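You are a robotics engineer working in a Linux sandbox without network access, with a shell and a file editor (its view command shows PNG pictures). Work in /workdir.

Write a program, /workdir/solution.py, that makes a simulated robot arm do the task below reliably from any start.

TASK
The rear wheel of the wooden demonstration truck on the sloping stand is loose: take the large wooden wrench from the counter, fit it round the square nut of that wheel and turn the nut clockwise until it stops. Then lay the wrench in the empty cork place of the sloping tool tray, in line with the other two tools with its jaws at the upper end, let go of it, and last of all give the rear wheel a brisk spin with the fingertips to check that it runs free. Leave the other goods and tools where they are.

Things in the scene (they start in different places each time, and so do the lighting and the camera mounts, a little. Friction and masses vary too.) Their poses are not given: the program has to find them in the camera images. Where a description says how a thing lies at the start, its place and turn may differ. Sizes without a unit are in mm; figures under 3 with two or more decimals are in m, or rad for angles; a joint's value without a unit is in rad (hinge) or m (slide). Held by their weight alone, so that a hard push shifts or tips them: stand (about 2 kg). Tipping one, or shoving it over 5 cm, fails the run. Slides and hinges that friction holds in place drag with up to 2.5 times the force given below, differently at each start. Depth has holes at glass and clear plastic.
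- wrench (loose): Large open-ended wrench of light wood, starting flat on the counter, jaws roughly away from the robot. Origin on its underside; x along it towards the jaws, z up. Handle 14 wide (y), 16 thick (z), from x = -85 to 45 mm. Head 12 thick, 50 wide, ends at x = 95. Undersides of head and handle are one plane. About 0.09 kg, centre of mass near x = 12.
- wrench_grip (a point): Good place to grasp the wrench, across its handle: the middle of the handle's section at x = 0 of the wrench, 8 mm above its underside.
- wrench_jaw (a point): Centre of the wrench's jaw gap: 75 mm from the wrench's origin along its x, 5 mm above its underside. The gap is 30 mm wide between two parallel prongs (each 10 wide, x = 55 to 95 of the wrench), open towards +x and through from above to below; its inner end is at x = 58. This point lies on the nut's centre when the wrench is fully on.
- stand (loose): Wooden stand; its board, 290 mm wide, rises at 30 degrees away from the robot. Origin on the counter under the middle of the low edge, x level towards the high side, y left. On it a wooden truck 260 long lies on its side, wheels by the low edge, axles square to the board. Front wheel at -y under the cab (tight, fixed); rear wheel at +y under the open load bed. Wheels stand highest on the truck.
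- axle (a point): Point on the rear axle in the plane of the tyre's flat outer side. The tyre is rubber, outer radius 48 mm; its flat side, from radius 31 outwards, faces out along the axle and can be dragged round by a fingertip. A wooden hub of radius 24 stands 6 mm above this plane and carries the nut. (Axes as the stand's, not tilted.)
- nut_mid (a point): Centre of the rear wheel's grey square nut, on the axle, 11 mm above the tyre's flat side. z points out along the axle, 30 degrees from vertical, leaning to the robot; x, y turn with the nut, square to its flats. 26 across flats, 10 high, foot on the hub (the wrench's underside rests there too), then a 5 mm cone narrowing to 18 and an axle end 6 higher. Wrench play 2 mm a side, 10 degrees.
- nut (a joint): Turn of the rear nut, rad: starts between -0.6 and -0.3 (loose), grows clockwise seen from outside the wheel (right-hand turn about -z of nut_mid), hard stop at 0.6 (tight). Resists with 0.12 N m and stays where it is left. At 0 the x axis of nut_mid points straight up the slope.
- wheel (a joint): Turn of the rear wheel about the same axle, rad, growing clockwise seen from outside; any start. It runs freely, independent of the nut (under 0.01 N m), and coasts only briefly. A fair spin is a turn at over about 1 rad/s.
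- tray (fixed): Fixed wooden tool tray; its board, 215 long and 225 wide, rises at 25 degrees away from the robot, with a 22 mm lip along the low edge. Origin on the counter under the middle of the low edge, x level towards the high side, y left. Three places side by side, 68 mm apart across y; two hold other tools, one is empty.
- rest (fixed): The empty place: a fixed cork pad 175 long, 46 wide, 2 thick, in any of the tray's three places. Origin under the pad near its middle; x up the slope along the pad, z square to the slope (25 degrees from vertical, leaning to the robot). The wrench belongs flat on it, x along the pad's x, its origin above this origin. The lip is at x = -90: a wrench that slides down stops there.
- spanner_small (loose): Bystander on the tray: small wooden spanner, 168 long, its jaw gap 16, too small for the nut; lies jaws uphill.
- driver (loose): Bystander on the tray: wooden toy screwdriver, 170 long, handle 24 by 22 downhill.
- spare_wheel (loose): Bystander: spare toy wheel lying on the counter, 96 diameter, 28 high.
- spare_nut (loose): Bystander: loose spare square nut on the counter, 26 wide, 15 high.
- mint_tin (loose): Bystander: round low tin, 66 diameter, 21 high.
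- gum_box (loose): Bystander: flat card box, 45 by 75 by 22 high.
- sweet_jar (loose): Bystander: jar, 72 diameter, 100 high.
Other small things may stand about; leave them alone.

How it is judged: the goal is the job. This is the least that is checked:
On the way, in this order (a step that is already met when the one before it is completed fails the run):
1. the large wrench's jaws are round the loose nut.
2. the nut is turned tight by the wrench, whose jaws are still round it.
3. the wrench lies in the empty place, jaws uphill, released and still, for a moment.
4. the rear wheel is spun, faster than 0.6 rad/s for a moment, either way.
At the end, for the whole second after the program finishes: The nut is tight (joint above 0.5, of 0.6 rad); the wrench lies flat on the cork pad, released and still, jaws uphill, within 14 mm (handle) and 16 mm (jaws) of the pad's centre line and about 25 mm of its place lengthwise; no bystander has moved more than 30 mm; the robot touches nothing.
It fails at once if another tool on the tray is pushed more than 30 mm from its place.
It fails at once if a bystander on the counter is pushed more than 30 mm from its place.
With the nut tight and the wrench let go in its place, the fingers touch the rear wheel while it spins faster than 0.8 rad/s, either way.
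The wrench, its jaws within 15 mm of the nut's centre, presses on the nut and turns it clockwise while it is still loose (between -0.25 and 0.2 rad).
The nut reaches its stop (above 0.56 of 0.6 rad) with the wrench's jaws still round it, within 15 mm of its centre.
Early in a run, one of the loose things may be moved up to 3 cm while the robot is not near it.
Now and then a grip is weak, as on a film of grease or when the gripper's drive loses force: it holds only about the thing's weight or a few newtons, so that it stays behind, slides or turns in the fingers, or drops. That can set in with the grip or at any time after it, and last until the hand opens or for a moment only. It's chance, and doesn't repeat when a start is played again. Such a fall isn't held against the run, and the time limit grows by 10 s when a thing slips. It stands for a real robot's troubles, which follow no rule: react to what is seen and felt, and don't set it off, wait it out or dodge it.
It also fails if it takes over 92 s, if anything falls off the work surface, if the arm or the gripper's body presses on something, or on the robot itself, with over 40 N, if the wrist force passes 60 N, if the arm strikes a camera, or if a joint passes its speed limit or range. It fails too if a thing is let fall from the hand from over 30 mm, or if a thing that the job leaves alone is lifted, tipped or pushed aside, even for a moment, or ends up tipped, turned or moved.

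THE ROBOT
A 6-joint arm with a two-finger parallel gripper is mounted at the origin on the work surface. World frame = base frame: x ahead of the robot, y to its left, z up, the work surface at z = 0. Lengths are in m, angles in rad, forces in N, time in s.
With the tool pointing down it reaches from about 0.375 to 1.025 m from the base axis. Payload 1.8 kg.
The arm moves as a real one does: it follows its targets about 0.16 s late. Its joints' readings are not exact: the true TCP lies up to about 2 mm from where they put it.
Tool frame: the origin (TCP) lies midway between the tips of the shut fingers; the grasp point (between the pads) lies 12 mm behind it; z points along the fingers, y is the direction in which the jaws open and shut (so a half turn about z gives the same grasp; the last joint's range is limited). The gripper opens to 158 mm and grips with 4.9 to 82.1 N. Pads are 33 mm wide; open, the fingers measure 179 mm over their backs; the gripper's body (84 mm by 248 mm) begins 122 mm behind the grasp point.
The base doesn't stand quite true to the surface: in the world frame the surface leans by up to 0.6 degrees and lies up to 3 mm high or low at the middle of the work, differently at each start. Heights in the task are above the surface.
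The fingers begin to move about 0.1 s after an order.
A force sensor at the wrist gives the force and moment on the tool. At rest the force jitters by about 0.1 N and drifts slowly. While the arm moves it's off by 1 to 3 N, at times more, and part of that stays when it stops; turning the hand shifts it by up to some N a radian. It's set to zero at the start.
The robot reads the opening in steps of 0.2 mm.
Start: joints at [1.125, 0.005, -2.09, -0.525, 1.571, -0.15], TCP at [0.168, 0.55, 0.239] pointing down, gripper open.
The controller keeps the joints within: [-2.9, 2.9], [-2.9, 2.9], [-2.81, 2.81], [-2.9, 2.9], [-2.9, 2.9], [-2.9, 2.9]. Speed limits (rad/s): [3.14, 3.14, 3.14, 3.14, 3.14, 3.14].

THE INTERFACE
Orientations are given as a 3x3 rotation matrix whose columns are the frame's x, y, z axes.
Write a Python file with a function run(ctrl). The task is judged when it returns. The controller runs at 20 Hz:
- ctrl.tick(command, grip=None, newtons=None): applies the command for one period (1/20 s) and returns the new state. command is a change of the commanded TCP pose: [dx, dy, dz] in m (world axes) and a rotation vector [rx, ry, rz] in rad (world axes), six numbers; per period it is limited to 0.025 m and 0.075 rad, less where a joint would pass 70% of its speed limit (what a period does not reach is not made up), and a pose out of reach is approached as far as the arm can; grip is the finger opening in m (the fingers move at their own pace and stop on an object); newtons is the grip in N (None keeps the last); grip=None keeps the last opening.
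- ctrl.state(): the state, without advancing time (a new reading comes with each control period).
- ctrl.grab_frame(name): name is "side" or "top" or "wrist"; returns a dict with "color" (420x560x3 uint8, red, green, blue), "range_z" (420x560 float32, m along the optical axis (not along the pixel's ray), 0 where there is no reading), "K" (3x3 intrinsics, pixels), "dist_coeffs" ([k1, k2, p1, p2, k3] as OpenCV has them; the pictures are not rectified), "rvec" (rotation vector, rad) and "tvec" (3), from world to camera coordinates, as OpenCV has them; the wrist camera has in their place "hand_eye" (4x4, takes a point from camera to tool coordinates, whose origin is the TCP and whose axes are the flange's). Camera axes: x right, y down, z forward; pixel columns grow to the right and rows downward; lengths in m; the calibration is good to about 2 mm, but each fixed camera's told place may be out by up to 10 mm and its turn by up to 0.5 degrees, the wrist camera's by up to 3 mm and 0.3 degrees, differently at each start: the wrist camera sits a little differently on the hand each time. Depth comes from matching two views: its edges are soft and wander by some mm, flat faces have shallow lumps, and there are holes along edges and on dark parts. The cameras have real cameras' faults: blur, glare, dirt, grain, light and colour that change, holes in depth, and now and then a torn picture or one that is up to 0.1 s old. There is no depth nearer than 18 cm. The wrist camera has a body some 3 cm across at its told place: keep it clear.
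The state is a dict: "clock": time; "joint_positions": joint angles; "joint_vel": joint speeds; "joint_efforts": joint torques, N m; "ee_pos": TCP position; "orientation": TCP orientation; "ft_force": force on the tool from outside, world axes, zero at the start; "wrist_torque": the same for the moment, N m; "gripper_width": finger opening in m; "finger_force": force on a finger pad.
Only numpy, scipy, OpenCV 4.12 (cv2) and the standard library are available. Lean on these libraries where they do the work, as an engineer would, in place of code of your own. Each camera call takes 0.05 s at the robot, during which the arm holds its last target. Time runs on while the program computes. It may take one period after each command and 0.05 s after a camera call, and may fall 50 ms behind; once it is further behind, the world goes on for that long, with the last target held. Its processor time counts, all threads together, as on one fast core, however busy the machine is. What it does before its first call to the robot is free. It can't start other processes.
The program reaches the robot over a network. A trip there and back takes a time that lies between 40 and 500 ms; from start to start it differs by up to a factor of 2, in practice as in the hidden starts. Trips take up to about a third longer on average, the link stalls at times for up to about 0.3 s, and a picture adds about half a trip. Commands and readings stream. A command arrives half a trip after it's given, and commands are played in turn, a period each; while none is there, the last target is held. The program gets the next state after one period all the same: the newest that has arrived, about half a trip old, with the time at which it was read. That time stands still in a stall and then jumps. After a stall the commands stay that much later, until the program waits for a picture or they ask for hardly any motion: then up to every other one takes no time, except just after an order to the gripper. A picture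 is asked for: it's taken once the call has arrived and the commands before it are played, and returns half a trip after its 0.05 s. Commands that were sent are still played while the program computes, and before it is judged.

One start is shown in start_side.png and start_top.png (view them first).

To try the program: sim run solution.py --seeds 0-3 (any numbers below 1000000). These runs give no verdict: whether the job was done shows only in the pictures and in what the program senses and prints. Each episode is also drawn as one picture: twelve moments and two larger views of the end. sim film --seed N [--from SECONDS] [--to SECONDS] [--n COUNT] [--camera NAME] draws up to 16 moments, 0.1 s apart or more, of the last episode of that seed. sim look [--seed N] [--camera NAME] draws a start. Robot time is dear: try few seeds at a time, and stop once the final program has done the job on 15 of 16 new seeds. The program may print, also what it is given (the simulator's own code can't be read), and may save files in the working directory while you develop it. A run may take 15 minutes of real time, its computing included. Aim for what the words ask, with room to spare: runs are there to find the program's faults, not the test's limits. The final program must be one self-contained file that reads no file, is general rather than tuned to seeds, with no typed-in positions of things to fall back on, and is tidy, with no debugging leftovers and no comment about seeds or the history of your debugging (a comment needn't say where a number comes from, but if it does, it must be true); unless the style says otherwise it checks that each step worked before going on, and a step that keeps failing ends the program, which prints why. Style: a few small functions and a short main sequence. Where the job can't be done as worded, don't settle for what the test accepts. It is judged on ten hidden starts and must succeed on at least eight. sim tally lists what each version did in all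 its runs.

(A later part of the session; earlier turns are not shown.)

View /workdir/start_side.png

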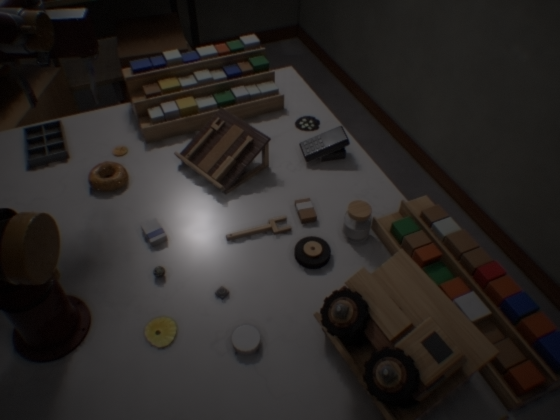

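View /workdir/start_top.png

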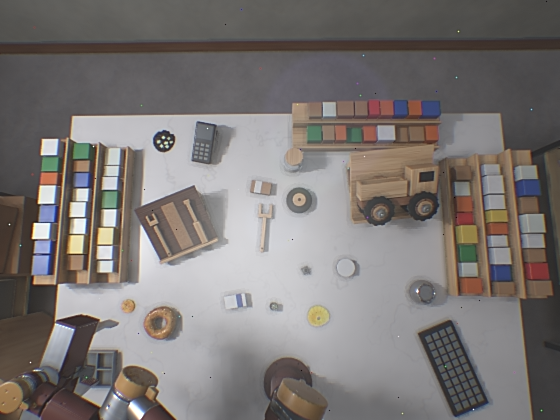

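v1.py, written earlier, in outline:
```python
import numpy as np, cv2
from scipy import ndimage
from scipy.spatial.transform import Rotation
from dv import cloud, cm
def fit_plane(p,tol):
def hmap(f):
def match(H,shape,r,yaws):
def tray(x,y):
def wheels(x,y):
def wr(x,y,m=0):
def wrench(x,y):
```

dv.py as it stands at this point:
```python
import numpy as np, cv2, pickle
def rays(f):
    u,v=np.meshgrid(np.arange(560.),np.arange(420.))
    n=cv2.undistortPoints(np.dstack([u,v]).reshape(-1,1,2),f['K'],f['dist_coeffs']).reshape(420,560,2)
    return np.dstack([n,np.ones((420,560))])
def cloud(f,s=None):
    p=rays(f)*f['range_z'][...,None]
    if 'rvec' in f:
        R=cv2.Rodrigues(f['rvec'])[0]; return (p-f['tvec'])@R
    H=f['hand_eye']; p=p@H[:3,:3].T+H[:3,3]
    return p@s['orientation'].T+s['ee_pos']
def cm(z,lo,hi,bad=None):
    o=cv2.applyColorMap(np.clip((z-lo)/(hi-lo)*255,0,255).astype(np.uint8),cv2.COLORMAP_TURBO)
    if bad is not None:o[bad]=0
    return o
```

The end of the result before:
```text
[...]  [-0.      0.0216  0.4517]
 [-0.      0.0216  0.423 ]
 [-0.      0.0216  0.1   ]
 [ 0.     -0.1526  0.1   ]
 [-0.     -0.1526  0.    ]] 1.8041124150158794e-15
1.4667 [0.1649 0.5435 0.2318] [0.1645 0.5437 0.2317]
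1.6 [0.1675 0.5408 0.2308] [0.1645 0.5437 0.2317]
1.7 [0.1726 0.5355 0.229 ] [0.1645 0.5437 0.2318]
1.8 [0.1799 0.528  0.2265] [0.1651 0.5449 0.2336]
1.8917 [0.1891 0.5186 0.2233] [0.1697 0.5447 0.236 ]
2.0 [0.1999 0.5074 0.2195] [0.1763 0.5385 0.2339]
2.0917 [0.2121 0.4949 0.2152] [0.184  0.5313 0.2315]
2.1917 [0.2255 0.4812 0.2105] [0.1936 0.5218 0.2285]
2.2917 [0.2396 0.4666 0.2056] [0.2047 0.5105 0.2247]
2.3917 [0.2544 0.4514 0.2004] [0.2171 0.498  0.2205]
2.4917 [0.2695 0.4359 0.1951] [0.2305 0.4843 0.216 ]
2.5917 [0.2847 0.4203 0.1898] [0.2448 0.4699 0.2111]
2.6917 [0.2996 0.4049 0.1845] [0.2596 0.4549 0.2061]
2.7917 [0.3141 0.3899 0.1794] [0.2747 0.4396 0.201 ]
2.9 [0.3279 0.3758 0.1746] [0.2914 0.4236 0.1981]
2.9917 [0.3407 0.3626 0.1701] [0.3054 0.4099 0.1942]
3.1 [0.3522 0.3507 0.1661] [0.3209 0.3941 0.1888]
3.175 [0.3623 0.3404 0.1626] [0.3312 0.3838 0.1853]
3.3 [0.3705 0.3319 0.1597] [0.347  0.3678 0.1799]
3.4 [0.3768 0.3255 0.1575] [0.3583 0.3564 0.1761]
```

```bash
cd /workdir; cat > ik.py <<'E'
import numpy as np
from scipy.spatial.transform import Rotation as Ro
from scipy.optimize import least_squares
np.set_printoptions(suppress=True,linewidth=160,precision=2)
A=np.array([[0,0,1],[0,1,0],[0,-1,0],[0,1,0],[0,0,1],[0,-1,0.]])
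L=np.array([[0,0,.3041],[0,0,.4517],[0,0,.423],[0,.0865,.2],[0,0,0],[0,-.3052,0]])
M=np.array([[0,-1,0],[0,0,-1],[1,0,0.]])
def fk(q):
    R=np.eye(3);p=np.zeros(3);pts=[]
    for a,l,x in zip(A,L,q):R=R@Ro.from_rotvec(a*x).as_matrix();p=p+R@l;pts.append(p)
    return p,R@M,pts
def ik(p,R,q0=[0,.1,-2.3,-1,1.57,0]):
    def f(q):a,b,_=fk(q);return np.r_[a-p,Ro.from_matrix(b@R.T).as_rotvec()*.3]
    r=least_squares(f,q0);return r.x if r.cost<1e-8 else r.x*np.nan
rot=lambda a,ax:Ro.from_rotvec(np.array(ax,float)*a).as_matrix()
FL=np.diag([1.,-1,-1]);frame=lambda y,s:rot(y,[0,0,1])@rot(-s,[0,1,0])
if __name__=='__main__':
  print(fk([1.125, 0.005, -2.09, -0.525, 1.571, -0.15])[0]*1000)
  for nut,yaw in [((.425,-.114,.16),.157),((.42,-.08,.16),-.15),((.47,-.25,.16),.1),((.6,-.13,.16),-.1),((.46,-.3,.16),-.157)]:
    S=frame(yaw,np.pi/6);print(nut,yaw)
    for name,off,b in [('down',0,0),('down15',0,.26),('down30',0,.52),('side',-np.pi/2,0),('side10',-np.pi/2,.17)]:
      o=[]
      for a in (.6,0,-.8):
        R=S@rot(a+off,[0,0,1]);q=ik(nut+R@[-.075,0,0],R@rot(b,[0,1,0])@FL);o.append(q)
      print('  ',name,*o)
  for p,yaw in [((.47,.27,.07),.2),((.46,.32,.07),.1),((.45,.2,.07),.2),((.65,.4,.07),.37)]:
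    for h in(0,.08):
      R=frame(yaw,.436);print(p,h,ik(p+R@[0,0,h],R@FL,[.6,.1,-2.3,-1,1.57,0]))
E
python3 ik.py
```

```text
[167.11 550.45 239.03]
(0.425, -0.114, 0.16) 0.157
   down [-0.99 -0.05 -2.93 -1.54  2.04 -1.69] [-0.96 -0.04 -3.02 -1.67  2.04 -1.05] [-0.76  0.06 -3.06 -1.89  1.98 -0.05]
   down15 [-0.73 -0.07 -2.87 -1.54  1.71 -1.42] [-0.73 -0.29 -2.85 -1.16  1.77 -0.87] [-0.74 -0.41 -2.82 -0.91  1.95 -0.13]
   down30 [-0.49 -0.09 -2.77 -1.35  1.39 -1.19] [-0.56 -0.25 -2.66 -0.84  1.57 -0.72] [-0.7  -0.29 -2.59 -0.54  1.91 -0.19]
   side [-0.71  1.84 -3.23 -3.86  1.96  0.17] [-0.56 -0.07 -2.96 -1.73  1.91  0.92] [-0.52 -0.11 -2.82 -1.56  1.89  1.76]
   side10 [-0.73 -0.4  -2.9  -1.09  1.99  0.08] [-0.69 -0.3  -2.89 -1.25  2.07  0.73] [-0.67 -0.05 -2.86 -1.62  2.12  1.62]
(0.42, -0.08, 0.16) -0.15
   down [-0.8  -4.56 -3.17  2.53  1.88 -1.18] [nan nan nan nan nan nan] [-0.37  0.89 -3.07 -2.91  1.68  0.61]
   down15 [-0.51 -0.11 -2.94 -1.6   1.54 -0.93] [-0.52 -0.3  -2.92 -1.3   1.66 -0.36] [-0.53 -0.29 -2.93 -1.31  1.87  0.41]
   down30 [-0.32 -0.21 -2.76 -1.11  1.3  -0.71] [-0.44 -0.32 -2.7  -0.81  1.57 -0.29] [-0.61 -0.35 -2.73 -0.76  1.96  0.24]
   side [-0.33  2.51 -3.24 -4.7   1.66  0.82] [-0.25  0.19 -2.93 -2.07  1.62  1.48] [-0.31  0.02 -2.81 -1.78  1.65  2.23]
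   side10 [-0.47 -0.07 -2.98 -1.71  1.84  0.66] [-0.44  0.11 -2.95 -1.95  1.88  1.31] [-0.45  0.27 -2.89 -2.18  1.87  2.13]
(0.47, -0.25, 0.16) 0.1
   down [-1.07  0.16 -2.65 -1.46  2.05 -1.72] [-1.05  0.14 -2.75 -1.55  2.05 -1.1 ] [-0.93  0.1  -2.81 -1.63  2.01 -0.17]
   down15 [-0.89  0.14 -2.63 -1.49  1.74 -1.52] [-0.89  0.01 -2.62 -1.2   1.79 -0.97] [-0.89 -0.08 -2.59 -0.97  1.96 -0.24]
   down30 [-0.7   0.14 -2.56 -1.39  1.43 -1.34] [-0.75  0.01 -2.45 -0.89  1.57 -0.85] [-0.85 -0.01 -2.35 -0.55  1.89 -0.29]
   side [-0.9   0.09 -2.81 -1.63  2.    0.04] [-0.79  0.06 -2.75 -1.58  1.97  0.75] [-0.74  0.06 -2.61 -1.46  1.95  1.61]
   side10 [-0.9  -0.07 -2.67 -1.15  2.   -0.04] [-0.87 -0.04 -2.66 -1.21  2.1   0.6 ] [-0.85  0.09 -2.63 -1.46  2.16  1.48]
(0.6, -0.13, 0.16) -0.1
   down [-0.58  0.39 -2.61 -1.91  1.8  -1.02] [-0.49  0.43 -2.65 -2.    1.76 -0.35] [-0.35  0.4  -2.62 -1.96  1.69  0.58]
   down15 [-0.43  0.25 -2.5  -1.52  1.53 -0.9 ] [-0.43  0.19 -2.5  -1.37  1.66 -0.32] [-0.44  0.2  -2.5  -1.39  1.86  0.45]
   down30 [-0.31  0.21 -2.35 -1.13  1.31 -0.75] [-0.39  0.15 -2.29 -0.87  1.57 -0.29] [-0.49  0.15 -2.32 -0.89  1.96  0.31]
   side [-0.32  0.39 -2.6  -1.92  1.68  0.78] [-0.28  0.34 -2.5  -1.79  1.66  1.42] [-0.31  0.31 -2.38 -1.64  1.67  2.19]
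   side10 [-0.4   0.26 -2.54 -1.6   1.83  0.68] [-0.39  0.32 -2.5  -1.71  1.88  1.31] [-0.39  0.4  -2.43 -1.86  1.86  2.13]
(0.46, -0.3, 0.16) -0.157
   down [-1.11  0.24 -2.68 -1.67  1.99 -1.49] [-1.07  0.26 -2.77 -1.8   1.98 -0.84] [-0.92  0.25 -2.79 -1.87  1.92  0.11]
   down15 [-0.92  0.16 -2.62 -1.54  1.67 -1.31] [-0.93  0.05 -2.62 -1.29  1.75 -0.75] [-0.93 -0.01 -2.61 -1.14  1.94 -0.  ]
   down30 [-0.75  0.14 -2.52 -1.32  1.38 -1.14] [-0.81  0.03 -2.43 -0.89  1.57 -0.65] [-0.92  0.01 -2.37 -0.65  1.93 -0.09]
   side [-0.89  2.66 -3.5  -4.99  1.91  0.31] [-0.79  0.18 -2.71 -1.75  1.87  1.  ] [-0.77  0.15 -2.57 -1.59  1.86  1.82]
   side10 [-0.92  0.04 -2.68 -1.36  1.97  0.21] [-0.89  0.09 -2.66 -1.46  2.04  0.86] [-0.88  0.21 -2.6  -1.68  2.08  1.73]
(0.47, 0.27, 0.07) 0 [ 0.41  0.56 -2.6  -2.02  1.48  0.19]
(0.47, 0.27, 0.07) 0.08 [ 0.43  0.21 -2.68 -1.74  1.47  0.21]
(0.46, 0.32, 0.07) 0 [ 0.55  0.54 -2.54 -1.9   1.38  0.42]
(0.46, 0.32, 0.07) 0.08 [ 0.59  0.22 -2.6  -1.64  1.37  0.45]
(0.45, 0.2, 0.07) 0 [ 0.26  0.59 -2.73 -2.19  1.55  0.05]
(0.45, 0.2, 0.07) 0.08 [ 0.26  0.15 -2.81 -1.82  1.54  0.06]
(0.65, 0.4, 0.07) 0 [ 0.45  0.69 -2.06 -1.61  1.54  0.07]
(0.65, 0.4, 0.07) 0.08 [ 0.46  0.48 -2.15 -1.5   1.53  0.08]
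```

```bash
cd /workdir; cat > plan.py <<'E'
from v1 import *
from ik import rot,frame,FL
import pickle
np.set_printoptions(suppress=True,linewidth=160,precision=2)
def elbow(p,R):
    W=p-.3052*R[:,2];q1=np.arctan2(W[1],W[0])-np.arcsin(.0865/np.hypot(*W[:2]));y=np.array([-np.sin(q1),np.cos(q1),0])
    u=np.cross(R[:,2],y);u/=np.linalg.norm(u);d=W-.2*u-.0865*y-[0,0,.3041]
    return np.arccos(np.clip((d@d-.4517**2-.423**2)/(2*.4517*.423),-1,1))
def box(p,c,h):
    q=abs(p-c)-h;return np.linalg.norm(q.clip(0),axis=1)+q.max(1).clip(None,0)
B=np.radians([0,10,15,20,25,30,35])
for i in range(13):
    d=pickle.load(open(f'data/a{i}.pkl','rb'));H,c,t,w,k=coarse(d['top'])
    S=frame(w[3],np.pi/6);nut=np.array([w[1],w[2],.16])+S@[0,.075,0]
    H=ndimage.median_filter(H,3);ii=np.argwhere(H>.03);P=np.c_[ii*CELL+[X0,Y0],H[H>.03]]
    e=[];cl=[]
    for b in B:
        e.append(max(elbow(nut+S@rot(a,[0,0,1])@o,S@rot(a,[0,0,1])@rot(b,[0,1,0])@FL) for a,o in[(a,[-.063,0,h]) for a in(.6,.3,0,-.4,-.82) for h in(0,.05)]))
        R=frame(k[3],0);g=np.array([k[1],k[2],.002+.0165*np.sin(b)])+R@[.012,0,0];L=(P-g)@(R@rot(b,[0,1,0])@FL)
        cl.append(box(L,[0,0,-.184],[.042,.124,.05]).min()*1000)
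    print(i,nut,np.array(e),np.array(cl).round())
E
python3 plan.py
python3 -c "
from dv import *
pics,log=pickle.load(open('data/b868630.pkl','rb'))
f=pics['nut_back'][0];a=f['color'][40:260,160:460,::-1];z=f['range_z'][40:260,160:460]
r=lambda a:cv2.resize(a,None,fx=3,fy=3,interpolation=cv2.INTER_CUBIC)
f=pics['pre'][0];b=f['color'][200:420,100:400,::-1];f=pics['closed'][0];c=f['color'][200:420,100:400,::-1]
g=lambda a:(255*(a/255)**.6).astype(np.uint8)
cv2.imwrite('m.png',np.vstack([np.hstack([r(g(a)),r(cm(z,.26,.32,z==0))]),np.hstack([r(g(b)),r(g(c))])]))"
```

View /workdir/m.png

```text
0 [ 0.43 -0.11  0.16] [3.03 2.89 2.86 2.83 2.79 2.75 2.71] [23. 16. 14. 12. 12. 12. 12.]
1 [ 0.56 -0.1   0.16] [2.78 2.65 2.6  2.55 2.5  2.45 2.39] [-1.  7. 13. 21. 28. 35. 43.]
2 [ 0.55 -0.21  0.16] [2.73 2.6  2.56 2.51 2.46 2.41 2.35] [98. 74. 61. 47. 33. 18. -1.]
3 [ 0.53 -0.3   0.16] [2.68 2.55 2.51 2.47 2.43 2.39 2.35] [105.  96.  92.  88.  84.  80.  76.]
4 [ 0.51 -0.14  0.16] [2.87 2.73 2.69 2.64 2.59 2.54 2.49] [76. 62. 52. 42. 31. 21. 11.]
5 [ 0.59 -0.17  0.16] [2.66 2.54 2.49 2.45 2.41 2.36 2.31] [82. 82. 78. 68. 59. 49. 38.]
6 [ 0.55 -0.23  0.16] [2.69 2.56 2.52 2.48 2.44 2.4  2.35] [102. 106. 100.  94.  87.  81.  71.]
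7 [ 0.46 -0.25  0.16] [2.8  2.66 2.64 2.63 2.61 2.59 2.56] [61. 75. 64. 52. 37. 21.  7.]
8 [ 0.54 -0.15  0.16] [2.78 2.64 2.61 2.57 2.53 2.49 2.45] [122. 104.  94.  85.  76.  66.  56.]
9 [ 0.55 -0.21  0.16] [2.73 2.6  2.55 2.51 2.46 2.41 2.36] [44. 34. 30. 26. 25. 25. 23.]
10 [ 0.46 -0.3   0.16] [2.78 2.64 2.61 2.58 2.55 2.51 2.47] [74. 74. 74. 74. 72. 61. 51.]
11 [ 0.6  -0.13  0.16] [2.68 2.56 2.51 2.46 2.4  2.34 2.28] [ 28.  16.  10.   3.  -5. -11. -19.]
12 [ 0.59 -0.22  0.16] [2.65 2.53 2.48 2.43 2.39 2.34 2.28] [37. 18. 10.  3.  1.  0. -4.]
```

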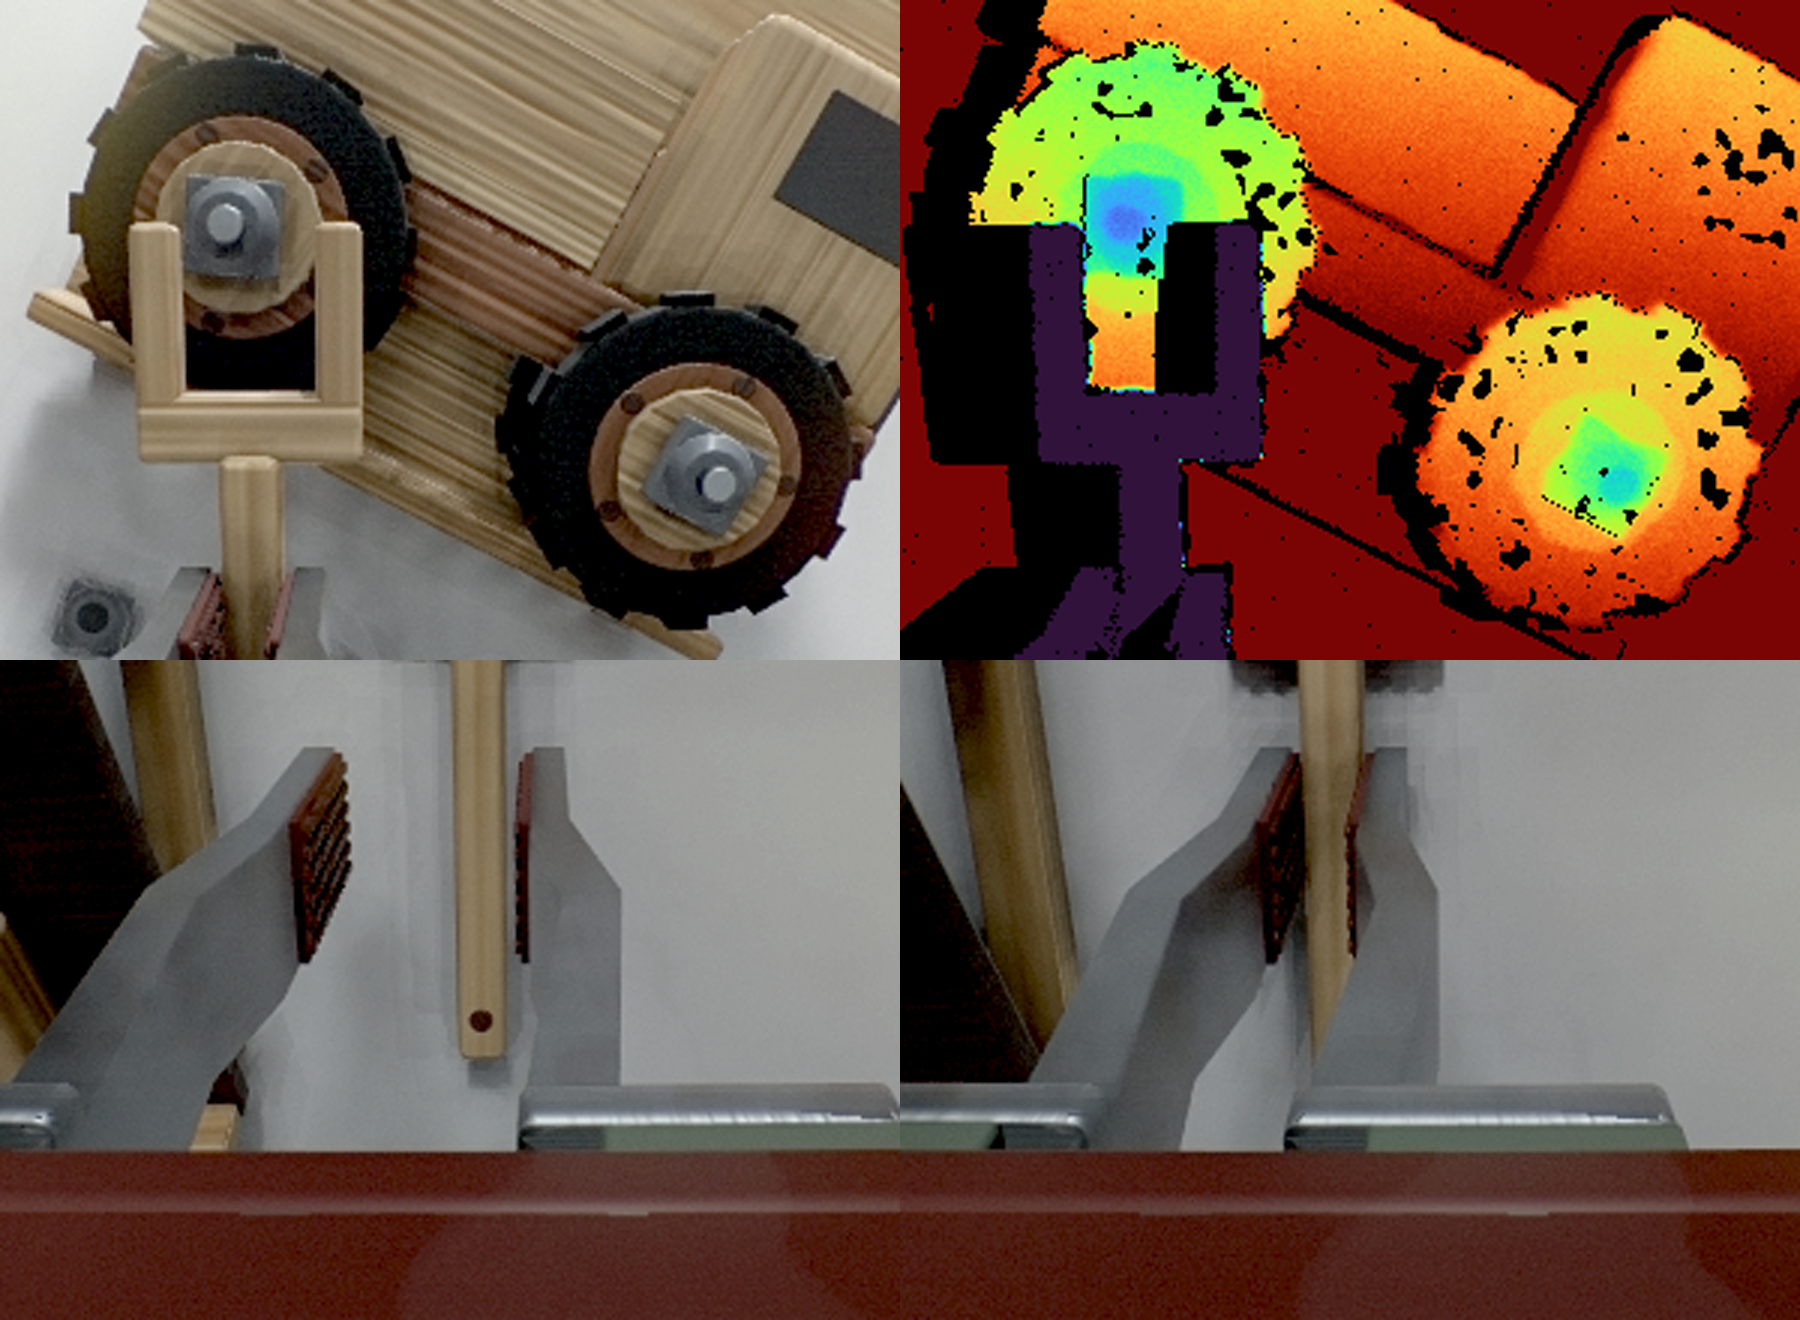

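```bash
cd /workdir; cat > part1.py <<'E'
"""Tighten the truck's rear wheel nut, lay the wrench in the tray and spin the wheel.

Poses are 4x4 matrices, lengths are in m. The top camera finds things roughly; the wrist
camera's depth is then fitted to their known shapes.
"""
import cv2
import numpy as np
from scipy import ndimage
from scipy.optimize import least_squares
from scipy.spatial.transform import Rotation

DT = 0.05
STAND_SLOPE, TRAY_SLOPE = np.radians(30), np.radians(25)
WHEELBASE = 0.15
JAW_X = 0.075                       # the nut's centre along the wrench
HUB_Z = 0.006                       # the hub's face above the tyre's flat side
NUT_STOP, NUT_PLAY = 0.6, 0.17
PAD_HALF = 0.0165                   # half the width of a finger
OPEN, GRIP_N = 0.04, 60.0
TRAVEL_Z = 0.24                     # the wrench clears the truck with the TCP this high
DOWN = np.diag([1.0, -1.0, -1.0, 1.0])   # hand pointing down, camera on the +x side


class Failed(Exception):
    """A step cannot be done; the program ends."""


class Retry(Exception):
    """A step went wrong in a way that taking the wrench afresh may cure."""


# ---------------------------------------------------------------- geometry

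def pose(x=0.0, y=0.0, z=0.0, yaw=0.0, pitch=0.0, roll=0.0):
    T = np.eye(4)
    T[:3, :3] = Rotation.from_euler("ZYX", [yaw, pitch, roll]).as_matrix()
    T[:3, 3] = x, y, z
    return T


def coords(T):
    """The arguments of pose() that give T."""
    return np.r_[T[:3, 3], Rotation.from_matrix(T[:3, :3]).as_euler("ZYX")]


def inv(T):
    return np.linalg.inv(T)


def apply(T, points):
    return points @ T[:3, :3].T + T[:3, 3]


def wrap(angle, period=2 * np.pi):
    return (angle + period / 2) % period - period / 2


def extrude(*gaps):
    """Signed distance to a prism, from the signed distances along its axes."""
    gaps = np.array(gaps)
    return np.sqrt((gaps.clip(0) ** 2).sum(0)) + gaps.max(0).clip(None, 0)


def span(v, low, high):
    return np.maximum(low - v, v - high)


def wrench_outline(x, y):
    y = abs(y)
    handle = extrude(span(x, -0.085, 0.05), y - 0.007)
    head = np.maximum(extrude(span(x, 0.045, 0.095), y - 0.025), -extrude(0.058 - x, y - 0.015))
    return np.minimum(handle, head)


def wrench_distance(p):
    x, y, z = p.T
    handle = extrude(span(x, -0.085, 0.045), abs(y) - 0.007, span(z, 0, 0.016))
    return np.minimum(handle, extrude(wrench_outline(x, y), span(z, 0, 0.012)))


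def wheel_distance(p):
    """Distance to tyre, hub, nut, cone and axle end; the origin is on the tyre's flat side."""
    x, y, z = p.T
    r = np.hypot(x, y)
    cone = np.maximum((r - 0.013 + 0.8 * (z - 0.016)) / 1.28, span(z, 0.01, 0.021))
    return np.min([z, extrude(r - 0.024, z - HUB_Z), cone, extrude(r - 0.005, z - 0.027),
                   extrude(abs(x) - 0.013, abs(y) - 0.013, z - 0.016)], axis=0)


# ---------------------------------------------------------------- depth pictures

class View:
    """One picture as a cloud of world points; the fingers are left out of a wrist picture."""
    rays = {}

    def __init__(self, frame, hand=None, opening=0.0):
        self.K, self.dist, self.depth = frame["K"], frame["dist_coeffs"], frame["range_z"]
        self.color, self.hand = frame["color"], hand
        if hand is None:
            to_camera = pose(*np.ravel(frame["tvec"]))
            to_camera[:3, :3] = cv2.Rodrigues(np.asarray(frame["rvec"], float))[0]
            self.camera = inv(to_camera)
        else:
            self.camera = hand @ frame["hand_eye"]
        points = (self.pixel_rays() * self.depth[..., None])[self.depth > 0]
        if hand is not None:
            x, y, z = apply(frame["hand_eye"], points).T
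            points = points[(abs(x) > 0.023) | (z > 0.005) | (abs(y) > opening / 2 + 0.04)]
        self.points = apply(self.camera, points)

    def pixel_rays(self):
        key = self.K.tobytes()
        if key not in self.rays:
            rows, cols = self.depth.shape
            pixels = np.dstack(np.meshgrid(np.arange(cols), np.arange(rows))).astype(np.float32)
            flat = cv2.undistortPoints(pixels.reshape(-1, 1, 2), self.K, self.dist)
            self.rays[key] = np.dstack([flat.reshape(rows, cols, 2), np.ones((rows, cols))])
        return self.rays[key]

    def sample(self, image, points):
        """The image's values at world points (0 outside it), and the points' depths."""
        p = apply(inv(self.camera), points)
        uv = cv2.projectPoints(p, np.zeros(3), np.zeros(3), self.K, self.dist)[0]
        return cv2.remap(image, uv.astype(np.float32), None, cv2.INTER_NEAREST)[:, 0], p[:, 2]

    def near(self, T, reach):
        """The points within a square of half side `reach` round T, in T's frame."""
        p = apply(inv(T), self.points)
        return p[(abs(p[:, 0]) < reach) & (abs(p[:, 1]) < reach)]


def fit_plane(points, tolerances):
    """Coefficients of z = a x + b y + c, dropping outliers step by step."""
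    A = np.c_[points[:, :2], np.ones(len(points))]
    keep = np.ones(len(points), bool)
    for tolerance in tolerances:
        plane = np.linalg.lstsq(A[keep], points[keep, 2], rcond=None)[0]
        keep = abs(A @ plane - points[:, 2]) < tolerance
    return plane


def plane_frame(plane):
    return pose(z=plane[2], pitch=-np.arctan(plane[0]), roll=np.arctan(plane[1]))


class HeightMap:
    """Highest point in each cell of a rectangle; `seen` is false where there is no reading."""

    def __init__(self, points, low, high, cell):
        self.low, self.cell = np.array(low, float), cell
        shape = np.round((np.array(high) - self.low) / cell).astype(int) + 1
        index = np.round((points[:, :2] - self.low) / cell).astype(int)
        inside = ((index >= 0) & (index < shape)).all(1)
        z = np.full(shape, -9.0)
        np.maximum.at(z, tuple(index[inside].T), points[inside, 2])
        gap, nearest = ndimage.distance_transform_edt(z < -8, return_indices=True)
        self.z, self.seen = z[tuple(nearest)].astype(np.float32), gap < 2.1

    def xy(self, index):
        return self.low + np.array(index) * self.cell

    def match(self, values, template, reach, yaws):
        """(rms error, x, y, yaw) of the best place for each yaw, best first.

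        template(x, y) gives the expected values and their weights."""
        n = int(reach / self.cell)
        x, y = np.mgrid[-n:n + 1, -n:n + 1] * self.cell
        found = []
        for yaw in yaws:
            c, s = np.cos(yaw), np.sin(yaw)
            t, w = template(c * x + s * y, c * y - s * x)
            w = w / w.sum()
            error = (cv2.filter2D(values ** 2, -1, w) - 2 * cv2.filter2D(values, -1, w * t)
                     + (w * t * t).sum())
            best = np.unravel_index(error.argmin(), error.shape)
            found.append((np.sqrt(abs(error[best])), *self.xy(best), yaw))
        return sorted(found)


def refine(T, residuals, free=range(6)):
    """Adjust the `free` coordinates of T; residuals(M) gets the map from T's frame to the new."""
    def step(v):
        d = np.zeros(6)
        d[list(free)] = v
        return pose(*(d * [1, 1, 1, 30, 30, 30] * 0.001))
    fit = least_squares(lambda v: 1000 * residuals(inv(step(v))), np.zeros(len(free)),
                        loss="soft_l1", f_scale=0.7, ftol=1e-3, max_nfev=12)
    return T @ step(fit.x)


def thin(points, count):
    return points[::len(points) // count + 1]


# ---------------------------------------------------------------- finding things

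def tray_template(x, y):
    board = (abs(x) < 0.097) & (abs(y) < 0.112)
    return board * (0.068 + x * np.tan(TRAY_SLOPE)), 1.0 * ((abs(x) < 0.112) & (abs(y) < 0.127))


def wheels_template(x, y):
    """Two high discs with nothing high in front of them."""
    r = np.hypot(x / np.cos(STAND_SLOPE), abs(y) - WHEELBASE / 2)
    return 1.0 * (r < 0.048), 1.0 * ((r < 0.045) | ((r > 0.051) & (r < 0.075) & (x < 0)))


def wrench_template(x, y):
    d = wrench_outline(x, y)
    return 0.011 * (d < 0), 1.0 * (d < 0.014) + (d < 0)


def wrench_candidates(heights, yaws, count):
    """Rough poses of thin raised shapes like the wrench, the likeliest first."""
    size = int(0.03 / heights.cell) | 1
    smooth = cv2.blur(heights.z, (3, 3))
    ground = cv2.morphologyEx(smooth, cv2.MORPH_OPEN, np.ones((size, size)))
    raised = (heights.z - ground - 0.001).clip(-0.003, 0.012) * heights.seen
    found = []
    for _, x, y, yaw in heights.match(raised, wrench_template, 0.11, yaws):
        if all(np.hypot(x - a, y - b) > 0.02 or abs(wrap(yaw - c)) > 0.3 for a, b, c in found):
            found.append((x, y, yaw))
    along = np.linspace(-0.075, 0.04, 24)
    poses = []
    for x, y, yaw in found[:count]:
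        line = np.array([x, y]) + along[:, None] * [np.cos(yaw), np.sin(yaw)]
        z = ndimage.map_coordinates(smooth, ((line - heights.low) / heights.cell).T, order=0,
                                    mode="nearest")
        slope = np.median((z[12:] - z[:12]) / (along[12] - along[0]))
        poses.append(pose(x, y, np.median(z - slope * along) - 0.015, yaw, -np.arctan(slope)))
    return poses


def wrench_score(view, T):
    """Share of the wrench's top seen where T puts it, or of its surroundings seen to be lower."""
    x, y = (v.ravel() for v in np.mgrid[-0.09:0.105:0.004, -0.032:0.033:0.004])
    d = wrench_outline(x, y)
    seen, depth = view.sample(view.depth, apply(T, np.c_[x, y, np.where(x < 0.045, 0.016, 0.012)]))
    behind = seen - depth
    visible = (seen > 0) & (behind > -0.012)
    top, around = visible & (d < -0.0015), visible & (d > 0.003) & (d < 0.009)
    if (top & (x > 0.045)).sum() < 15 or around.sum() < 20:
        return 0.0
    return min(np.mean(abs(behind[top]) < 0.0035), np.mean(behind[around] > 0.004))


def fit_wrench(view, T, free=range(6)):
    """Fit the wrench to the points on it, keeping it clear of the rays that pass it."""
    for gate in (0.008, 0.004, 0.003):
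        eye, p = apply(inv(T), view.camera[:3, 3]), view.near(T, 0.3)
        lower = p[p[:, 2] < 0.002]
        passing = eye + (lower - eye) * ((0.008 - eye[2]) / (lower[:, 2:] - eye[2]))
        passing = passing[(abs(passing[:, 1]) < 0.035) & (abs(passing[:, 0]) < 0.105)]
        passing = thin(passing[wrench_outline(*passing.T[:2]) < gate], 900)
        on = p[(span(p[:, 2], 0.004, 0.03) < 0) & (abs(p[:, 1]) < 0.035)]
        on = thin(on[wrench_distance(on) < gate], 900)
        if len(on) < 60:
            return T, 0.0
        T = refine(T, lambda M: np.r_[wrench_distance(apply(M, on)),
                                      wrench_outline(*apply(M, passing).T[:2]).clip(None, 0)], free)
    return T, wrench_score(view, T)


def fit_wheel(points, guess):
    """Pose of the wheel near `guess`, with x square to a flat of its nut, and the share that fits."""
    p = apply(inv(guess), points)
    p = p[(np.hypot(p[:, 0], p[:, 1]) < 0.06) & (abs(p[:, 2]) < 0.055)]
    if len(p) < 800:
        return guess, 0.0
    heights = HeightMap(p, (-0.06, -0.06), (0.06, 0.06), 0.0015)
    z = cv2.blur(cv2.medianBlur(np.where(heights.seen, heights.z, np.float32(-0.05)), 5), (7, 7))
    peak = np.unravel_index(z.argmax(), z.shape)
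    T = pose(*heights.xy(peak), z[peak] - 0.024)
    for gate in (0.006, 0.003):
        q = apply(inv(T), p)
        r = np.hypot(q[:, 0], q[:, 1])
        nut, tyre = thin(q[r < 0.022], 1000), thin(q[(r > 0.032) & (r < 0.044)], 500)
        if len(nut) < 300:
            return guess, 0.0
        turn = min((pose(yaw=a) for a in np.radians(np.arange(0, 90, 10))),
                   key=lambda M: abs(wheel_distance(apply(inv(M), nut))).clip(0, 0.004).sum())
        q = apply(inv(turn), np.r_[nut, tyre])
        q = q[abs(wheel_distance(q)) < gate]
        T = refine(T @ turn, lambda M: wheel_distance(apply(M, q)))
    q = apply(inv(T), p)
    q = q[np.hypot(q[:, 0], q[:, 1]) < 0.022]
    return guess @ T, np.mean(abs(wheel_distance(q)) < 0.0015)


def fit_axle(view, guess, wrench=None):
    """The rear axle's frame (x up the slope, z outwards) and the nut's turn; None if not seen."""
    points = view.points
    if wrench is not None:
        eye, p = apply(inv(wrench), view.camera[:3, 3]), apply(inv(wrench), points)
        passing = eye + (p - eye) * ((0.008 - eye[2]) / (p[:, 2:] - eye[2]))
        points = points[wrench_outline(*passing.T[:2]) > 0.005]
    rear, share = fit_wheel(points, guess)
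    if share < 0.75:
        return None
    normal = rear[:3, 2]
    axle = pose(*rear[:3, 3], np.arctan2(-normal[1], -normal[0]), -np.arccos(normal[2]))
    front, share = fit_wheel(points, axle @ pose(y=-WHEELBASE))
    x, y, z = apply(inv(axle), front[:3, 3])
    if share > 0.7 and abs(np.hypot(x, y) - WHEELBASE) < 0.006:
        axle = axle @ pose(yaw=np.arctan2(x, -y), roll=np.arctan2(-z, -y))
    return axle, wrap(-coords(inv(axle) @ rear)[3], np.pi / 2)


def fit_tray(view, guess):
    """The frame of the middle of the tray's board and the y of its empty place; None if unsure."""
    p = view.near(guess, 0.085)
    p = p[abs(p[:, 2]) < 0.03]
    if len(p) < 2000:
        return None
    T = guess @ plane_frame(fit_plane(thin(p, 5000), (0.008, 0.004, 0.002, 0.0015, 0.0015)))
    p = view.near(T, 0.15)
    board = HeightMap(p[(abs(p[:, 2]) < 0.004) & (p[:, 0] > -0.06)], (-0.15, -0.15), (0.15, 0.15),
                      0.0015)
    solid = cv2.morphologyEx(board.seen.astype(np.uint8), cv2.MORPH_OPEN, np.ones((9, 9)))
    cells = board.xy(np.argwhere(solid)).astype(np.float32)
    yaw = wrap(np.radians(cv2.minAreaRect(cells)[2]), np.pi / 2)
    x, y, _ = apply(pose(yaw=-yaw), np.c_[cells, np.zeros(len(cells))]).T
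    (right, left), top = np.percentile(y, [0.2, 99.8]), np.percentile(x, 99.8)
    T = T @ pose(yaw=yaw) @ pose(top - 0.002 - 0.1075, (left + right) / 2)
    p = view.near(T, 0.1)
    p = p[(abs(p[:, 0] - 0.01) < 0.06) & (abs(p[:, 2]) < 0.04)]
    places = (-0.068, 0.0, 0.068)
    raised = [np.sum((abs(p[:, 1] - c) < 0.02) & (p[:, 2] > 0.007)) for c in places]
    least, second, _ = sorted(raised)
    if abs(left - right - 0.228) > 0.012 or least > 0.3 * second:
        return None
    return T, places[np.argmin(raised)]

E
cat > t1.py <<'E'
from part1 import *
import pickle,time
from dv import cm
np.set_printoptions(suppress=True,linewidth=160,precision=4)
pics,log=pickle.load(open('data/b868630.pkl','rb'))
def V(n):
    f,s=pics[n];T=np.eye(4);T[:3,:3]=s['orientation'];T[:3,3]=s['ee_pos'];return View(f,T,s['gripper_width'])
def tm(f,*a):
    t=time.process_time();r=f(*a);print('  t',round(time.process_time()-t,3),end=' ');return r
v=tm(V,'tray');T,y=tm(fit_tray,v,pose(.476,.34,.068,.209,-TRAY_SLOPE));print(coords(T),y)
p=v.near(T,.15);q=p[(abs(p[:,1]-y)<.015)]
for x in np.arange(-.125,.12,.004):
    s=q[abs(q[:,0]-x)<.002];
    if len(s) and abs(x)>.06:print(round(x,3),len(s),np.percentile(s[:,2],[10,50,90]))
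for n in['tray','wrench','pre']:
    v=tm(V,n);h=tm(HeightMap,v.points,(.35,0),(.65,.3),.003);c=tm(wrench_candidates,h,np.radians(np.arange(-180,180,6)),3)
    for g in c: T,s=tm(fit_wrench,v,g);print(n,coords(g),coords(T),s)
G=None
for n in['closed','held','nut_far','nut_near','nut_near2','nut_back','nut_end']:
    v=V(n)
    if G is None:G=inv(v.hand)@fit_wrench(v,pose(.509,.142,0,.17))[0]
    T,s=tm(fit_wrench,v,v.hand@G);print(n,coords(DOWN@inv(v.hand)@T),s)
    if 'nut' in n:
        g=pose(.437,-.188,.15,.157,-STAND_SLOPE)@pose(y=.075)
        r=tm(fit_axle,v,g,T);print(r and (coords(r[0]),r[1]))
        F,s=fit_wheel(v.points,g@pose(y=-.15));print('front',coords(F)[:3],s,wrap(coords(inv(g)@F)[3],np.pi/2),r and apply(inv(r[0]),F[:3,3]))
        if n=='nut_back':
            p=v.near(F,.05);r=np.hypot(p[:,0],p[:,1])
            print([(int(a*1e3),round(float(np.median(p[abs(r-a)<.001,2]))*1e3,1)) for a in np.arange(.001,.05,.002)])
E
python3 t1.py
```

```text
  t 0.042   t 0.048 [ 0.4703  0.3219  0.0667  0.209  -0.4227  0.0232] 0.068
-0.125 7 [-0.0117 -0.0093 -0.0087]
-0.121 9 [-0.0078 -0.0066 -0.0059]
-0.117 4 [0.0033 0.009  0.0161]
-0.113 3 [0.008  0.012  0.0366]
-0.109 19 [0.0142 0.0178 0.0202]
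-0.105 70 [0.0197 0.0205 0.0217]
-0.101 140 [0.0053 0.0191 0.0213]
-0.097 124 [-0.0005  0.0082  0.018 ]
-0.093 71 [-0.0006  0.0003  0.0095]
-0.089 75 [-0.0004  0.001   0.0047]
-0.085 77 [-0.0005  0.0005  0.0017]
-0.081 72 [-0.0002  0.0008  0.0096]
-0.077 83 [-0.0003  0.0006  0.0017]
-0.073 73 [-0.0006  0.0009  0.0169]
-0.069 82 [-0.0007  0.0004  0.0049]
-0.065 75 [-0.0009  0.0004  0.0022]
-0.061 76 [-0.0004  0.0007  0.0777]
0.063 124 [0.0001 0.001  0.0022]
0.067 122 [0.0001 0.0011 0.0022]
0.071 124 [0.0001 0.0011 0.002 ]
0.075 141 [0.0002 0.0011 0.0022]
0.079 134 [-0.0009  0.0002  0.0014]
0.083 111 [-0.0021 -0.0011  0.0001]
0.087 122 [-0.0023 -0.0012  0.    ]
0.091 130 [-0.002  -0.0009  0.0002]
0.095 145 [-0.0021 -0.0009  0.0004]
0.099 124 [-0.002  -0.0008  0.0005]
0.103 121 [-0.0025 -0.0012 -0.    ]
0.107 28 [-0.0132 -0.0071 -0.003 ]
0.111 1 [-0.0346 -0.0346 -0.0346]
0.115 1 [-0.0465 -0.0465 -0.0465]
  t 0.032   t 0.031   t 0.414   t 0.135 tray [ 0.515   0.159  -0.0004  0.2094  0.0065 -0.    ] [ 0.5172  0.1595 -0.0024  0.1754  0.0102  0.008 ] 0.9928057553956835
  t 0.192 tray [ 0.44    0.246   0.0543 -2.9322  0.3416  0.    ] [ 0.4404  0.2458  0.0509 -2.9505  0.3541 -0.0244] 0.7769784172661871
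  t 0.221 tray [ 0.575   0.273   0.0878  1.7802 -0.4496  0.    ] [ 0.5746  0.2687  0.0897  1.6606 -0.0926 -0.3174] 0.47770700636942676
  t 0.032   t 0.032   t 0.4   t 0.15 wrench [0.509  0.141  0.0015 0.2094 0.0247 0.    ] [ 0.5078  0.1413 -0.0012  0.1718  0.0084  0.0028] 1.0
  t 0.16 wrench [ 0.533   0.141  -0.0006  3.0369 -0.0694  0.    ] [ 0.5359  0.1419 -0.0024  3.0282 -0.0744  0.0075] 0.5819672131147541
  t 0.226 wrench [ 0.482   0.135   0.0057 -2.9322 -0.1017  0.    ] [ 0.4801  0.1368 -0.0005 -2.9805 -0.0237  0.096 ] 0.0
  t 0.018   t 0.031   t 0.408   t 0.184 pre [ 0.509   0.141  -0.0026  0.2094 -0.2578  0.    ] [ 0.5087  0.1419 -0.0006  0.1774  0.0084  0.0006] 1.0
  t 0.207 pre [ 0.512   0.171  -0.0004 -0.2094  0.5583  0.    ] [ 0.5091  0.187   0.0151 -0.8413  0.6232 -0.9994] 0.0
  t 0.195 pre [ 0.494   0.261   0.0756  0.     -0.3281  0.    ] [ 0.4992  0.2607  0.0743  0.2417 -0.4173  0.031 ] 0.0
  t 0.193 closed [-0.0049  0.0017 -0.0086  0.0138  0.0261  0.003 ] 0.9813084112149533
  t 0.175 held [-0.0048  0.0025 -0.0086  0.0094  0.0265  0.0051] 0.9733333333333334
  t 0.146 nut_far [-0.0048  0.0026 -0.0084  0.011   0.0301  0.0047] 0.9636363636363636
  t 0.108 None
front [ 0.4514 -0.2688  0.1487] 0.9369158878504673 -0.02919678420052796 None
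  t 0.127 nut_near [-0.0049  0.003  -0.0084  0.0044  0.0288  0.0057] 0.9661016949152542
  t 0.131 (array([ 0.4316, -0.1193,  0.15  ,  0.1272, -0.515 ,  0.0059]), np.float64(-0.44218577942568515))
front [ 0.4512 -0.2689  0.1492] 0.9475271411338962 0.035091369084434554 [ 0.     -0.1509 -0.    ]
  t 0.128 nut_near2 [-0.0048  0.0016 -0.0087  0.0205  0.0243  0.0082] 0.9649122807017544
  t 0.142 (array([ 0.4314, -0.1195,  0.15  ,  0.1281, -0.5135,  0.0051]), np.float64(-0.5146367826283984))
front [ 0.4512 -0.2691  0.1495] 0.9352129574085183 0.03364493725774198 [ 0.0002 -0.1509 -0.    ]
  t 0.127 nut_back [-0.0049  0.0022 -0.0087  0.0128  0.0245  0.0073] 0.9692307692307692
  t 0.141 (array([ 0.432 , -0.1195,  0.1506,  0.1243, -0.5115,  0.007 ]), np.float64(-0.43612352653806885))
front [ 0.4511 -0.2686  0.1496] 0.9539925965097832 0.007853928869804516 [-0.     -0.1503 -0.    ]
[(1, 26.8), (3, 27.0), (5, 24.1), (7, 21.5), (9, 20.1), (11, 18.0), (13, 15.8), (15, 11.8), (17, 7.1), (19, 6.3), (21, 6.1), (23, 4.9), (25, 1.9), (27, 1.3), (29, 1.1), (31, 0.7), (33, 0.2), (35, -0.0), (37, -0.0), (39, 0.0), (41, -0.1), (43, -0.1), (45, -0.4), (47, -1.8), (49, -3.5)]
  t 0.128 nut_end [-0.0049  0.0022 -0.0087  0.0146  0.0235  0.004 ] 0.96
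  t 0.094 None
front [ 0.4537 -0.2674  0.1504] 0.9380976346250629 0.012146982647468607 None
```

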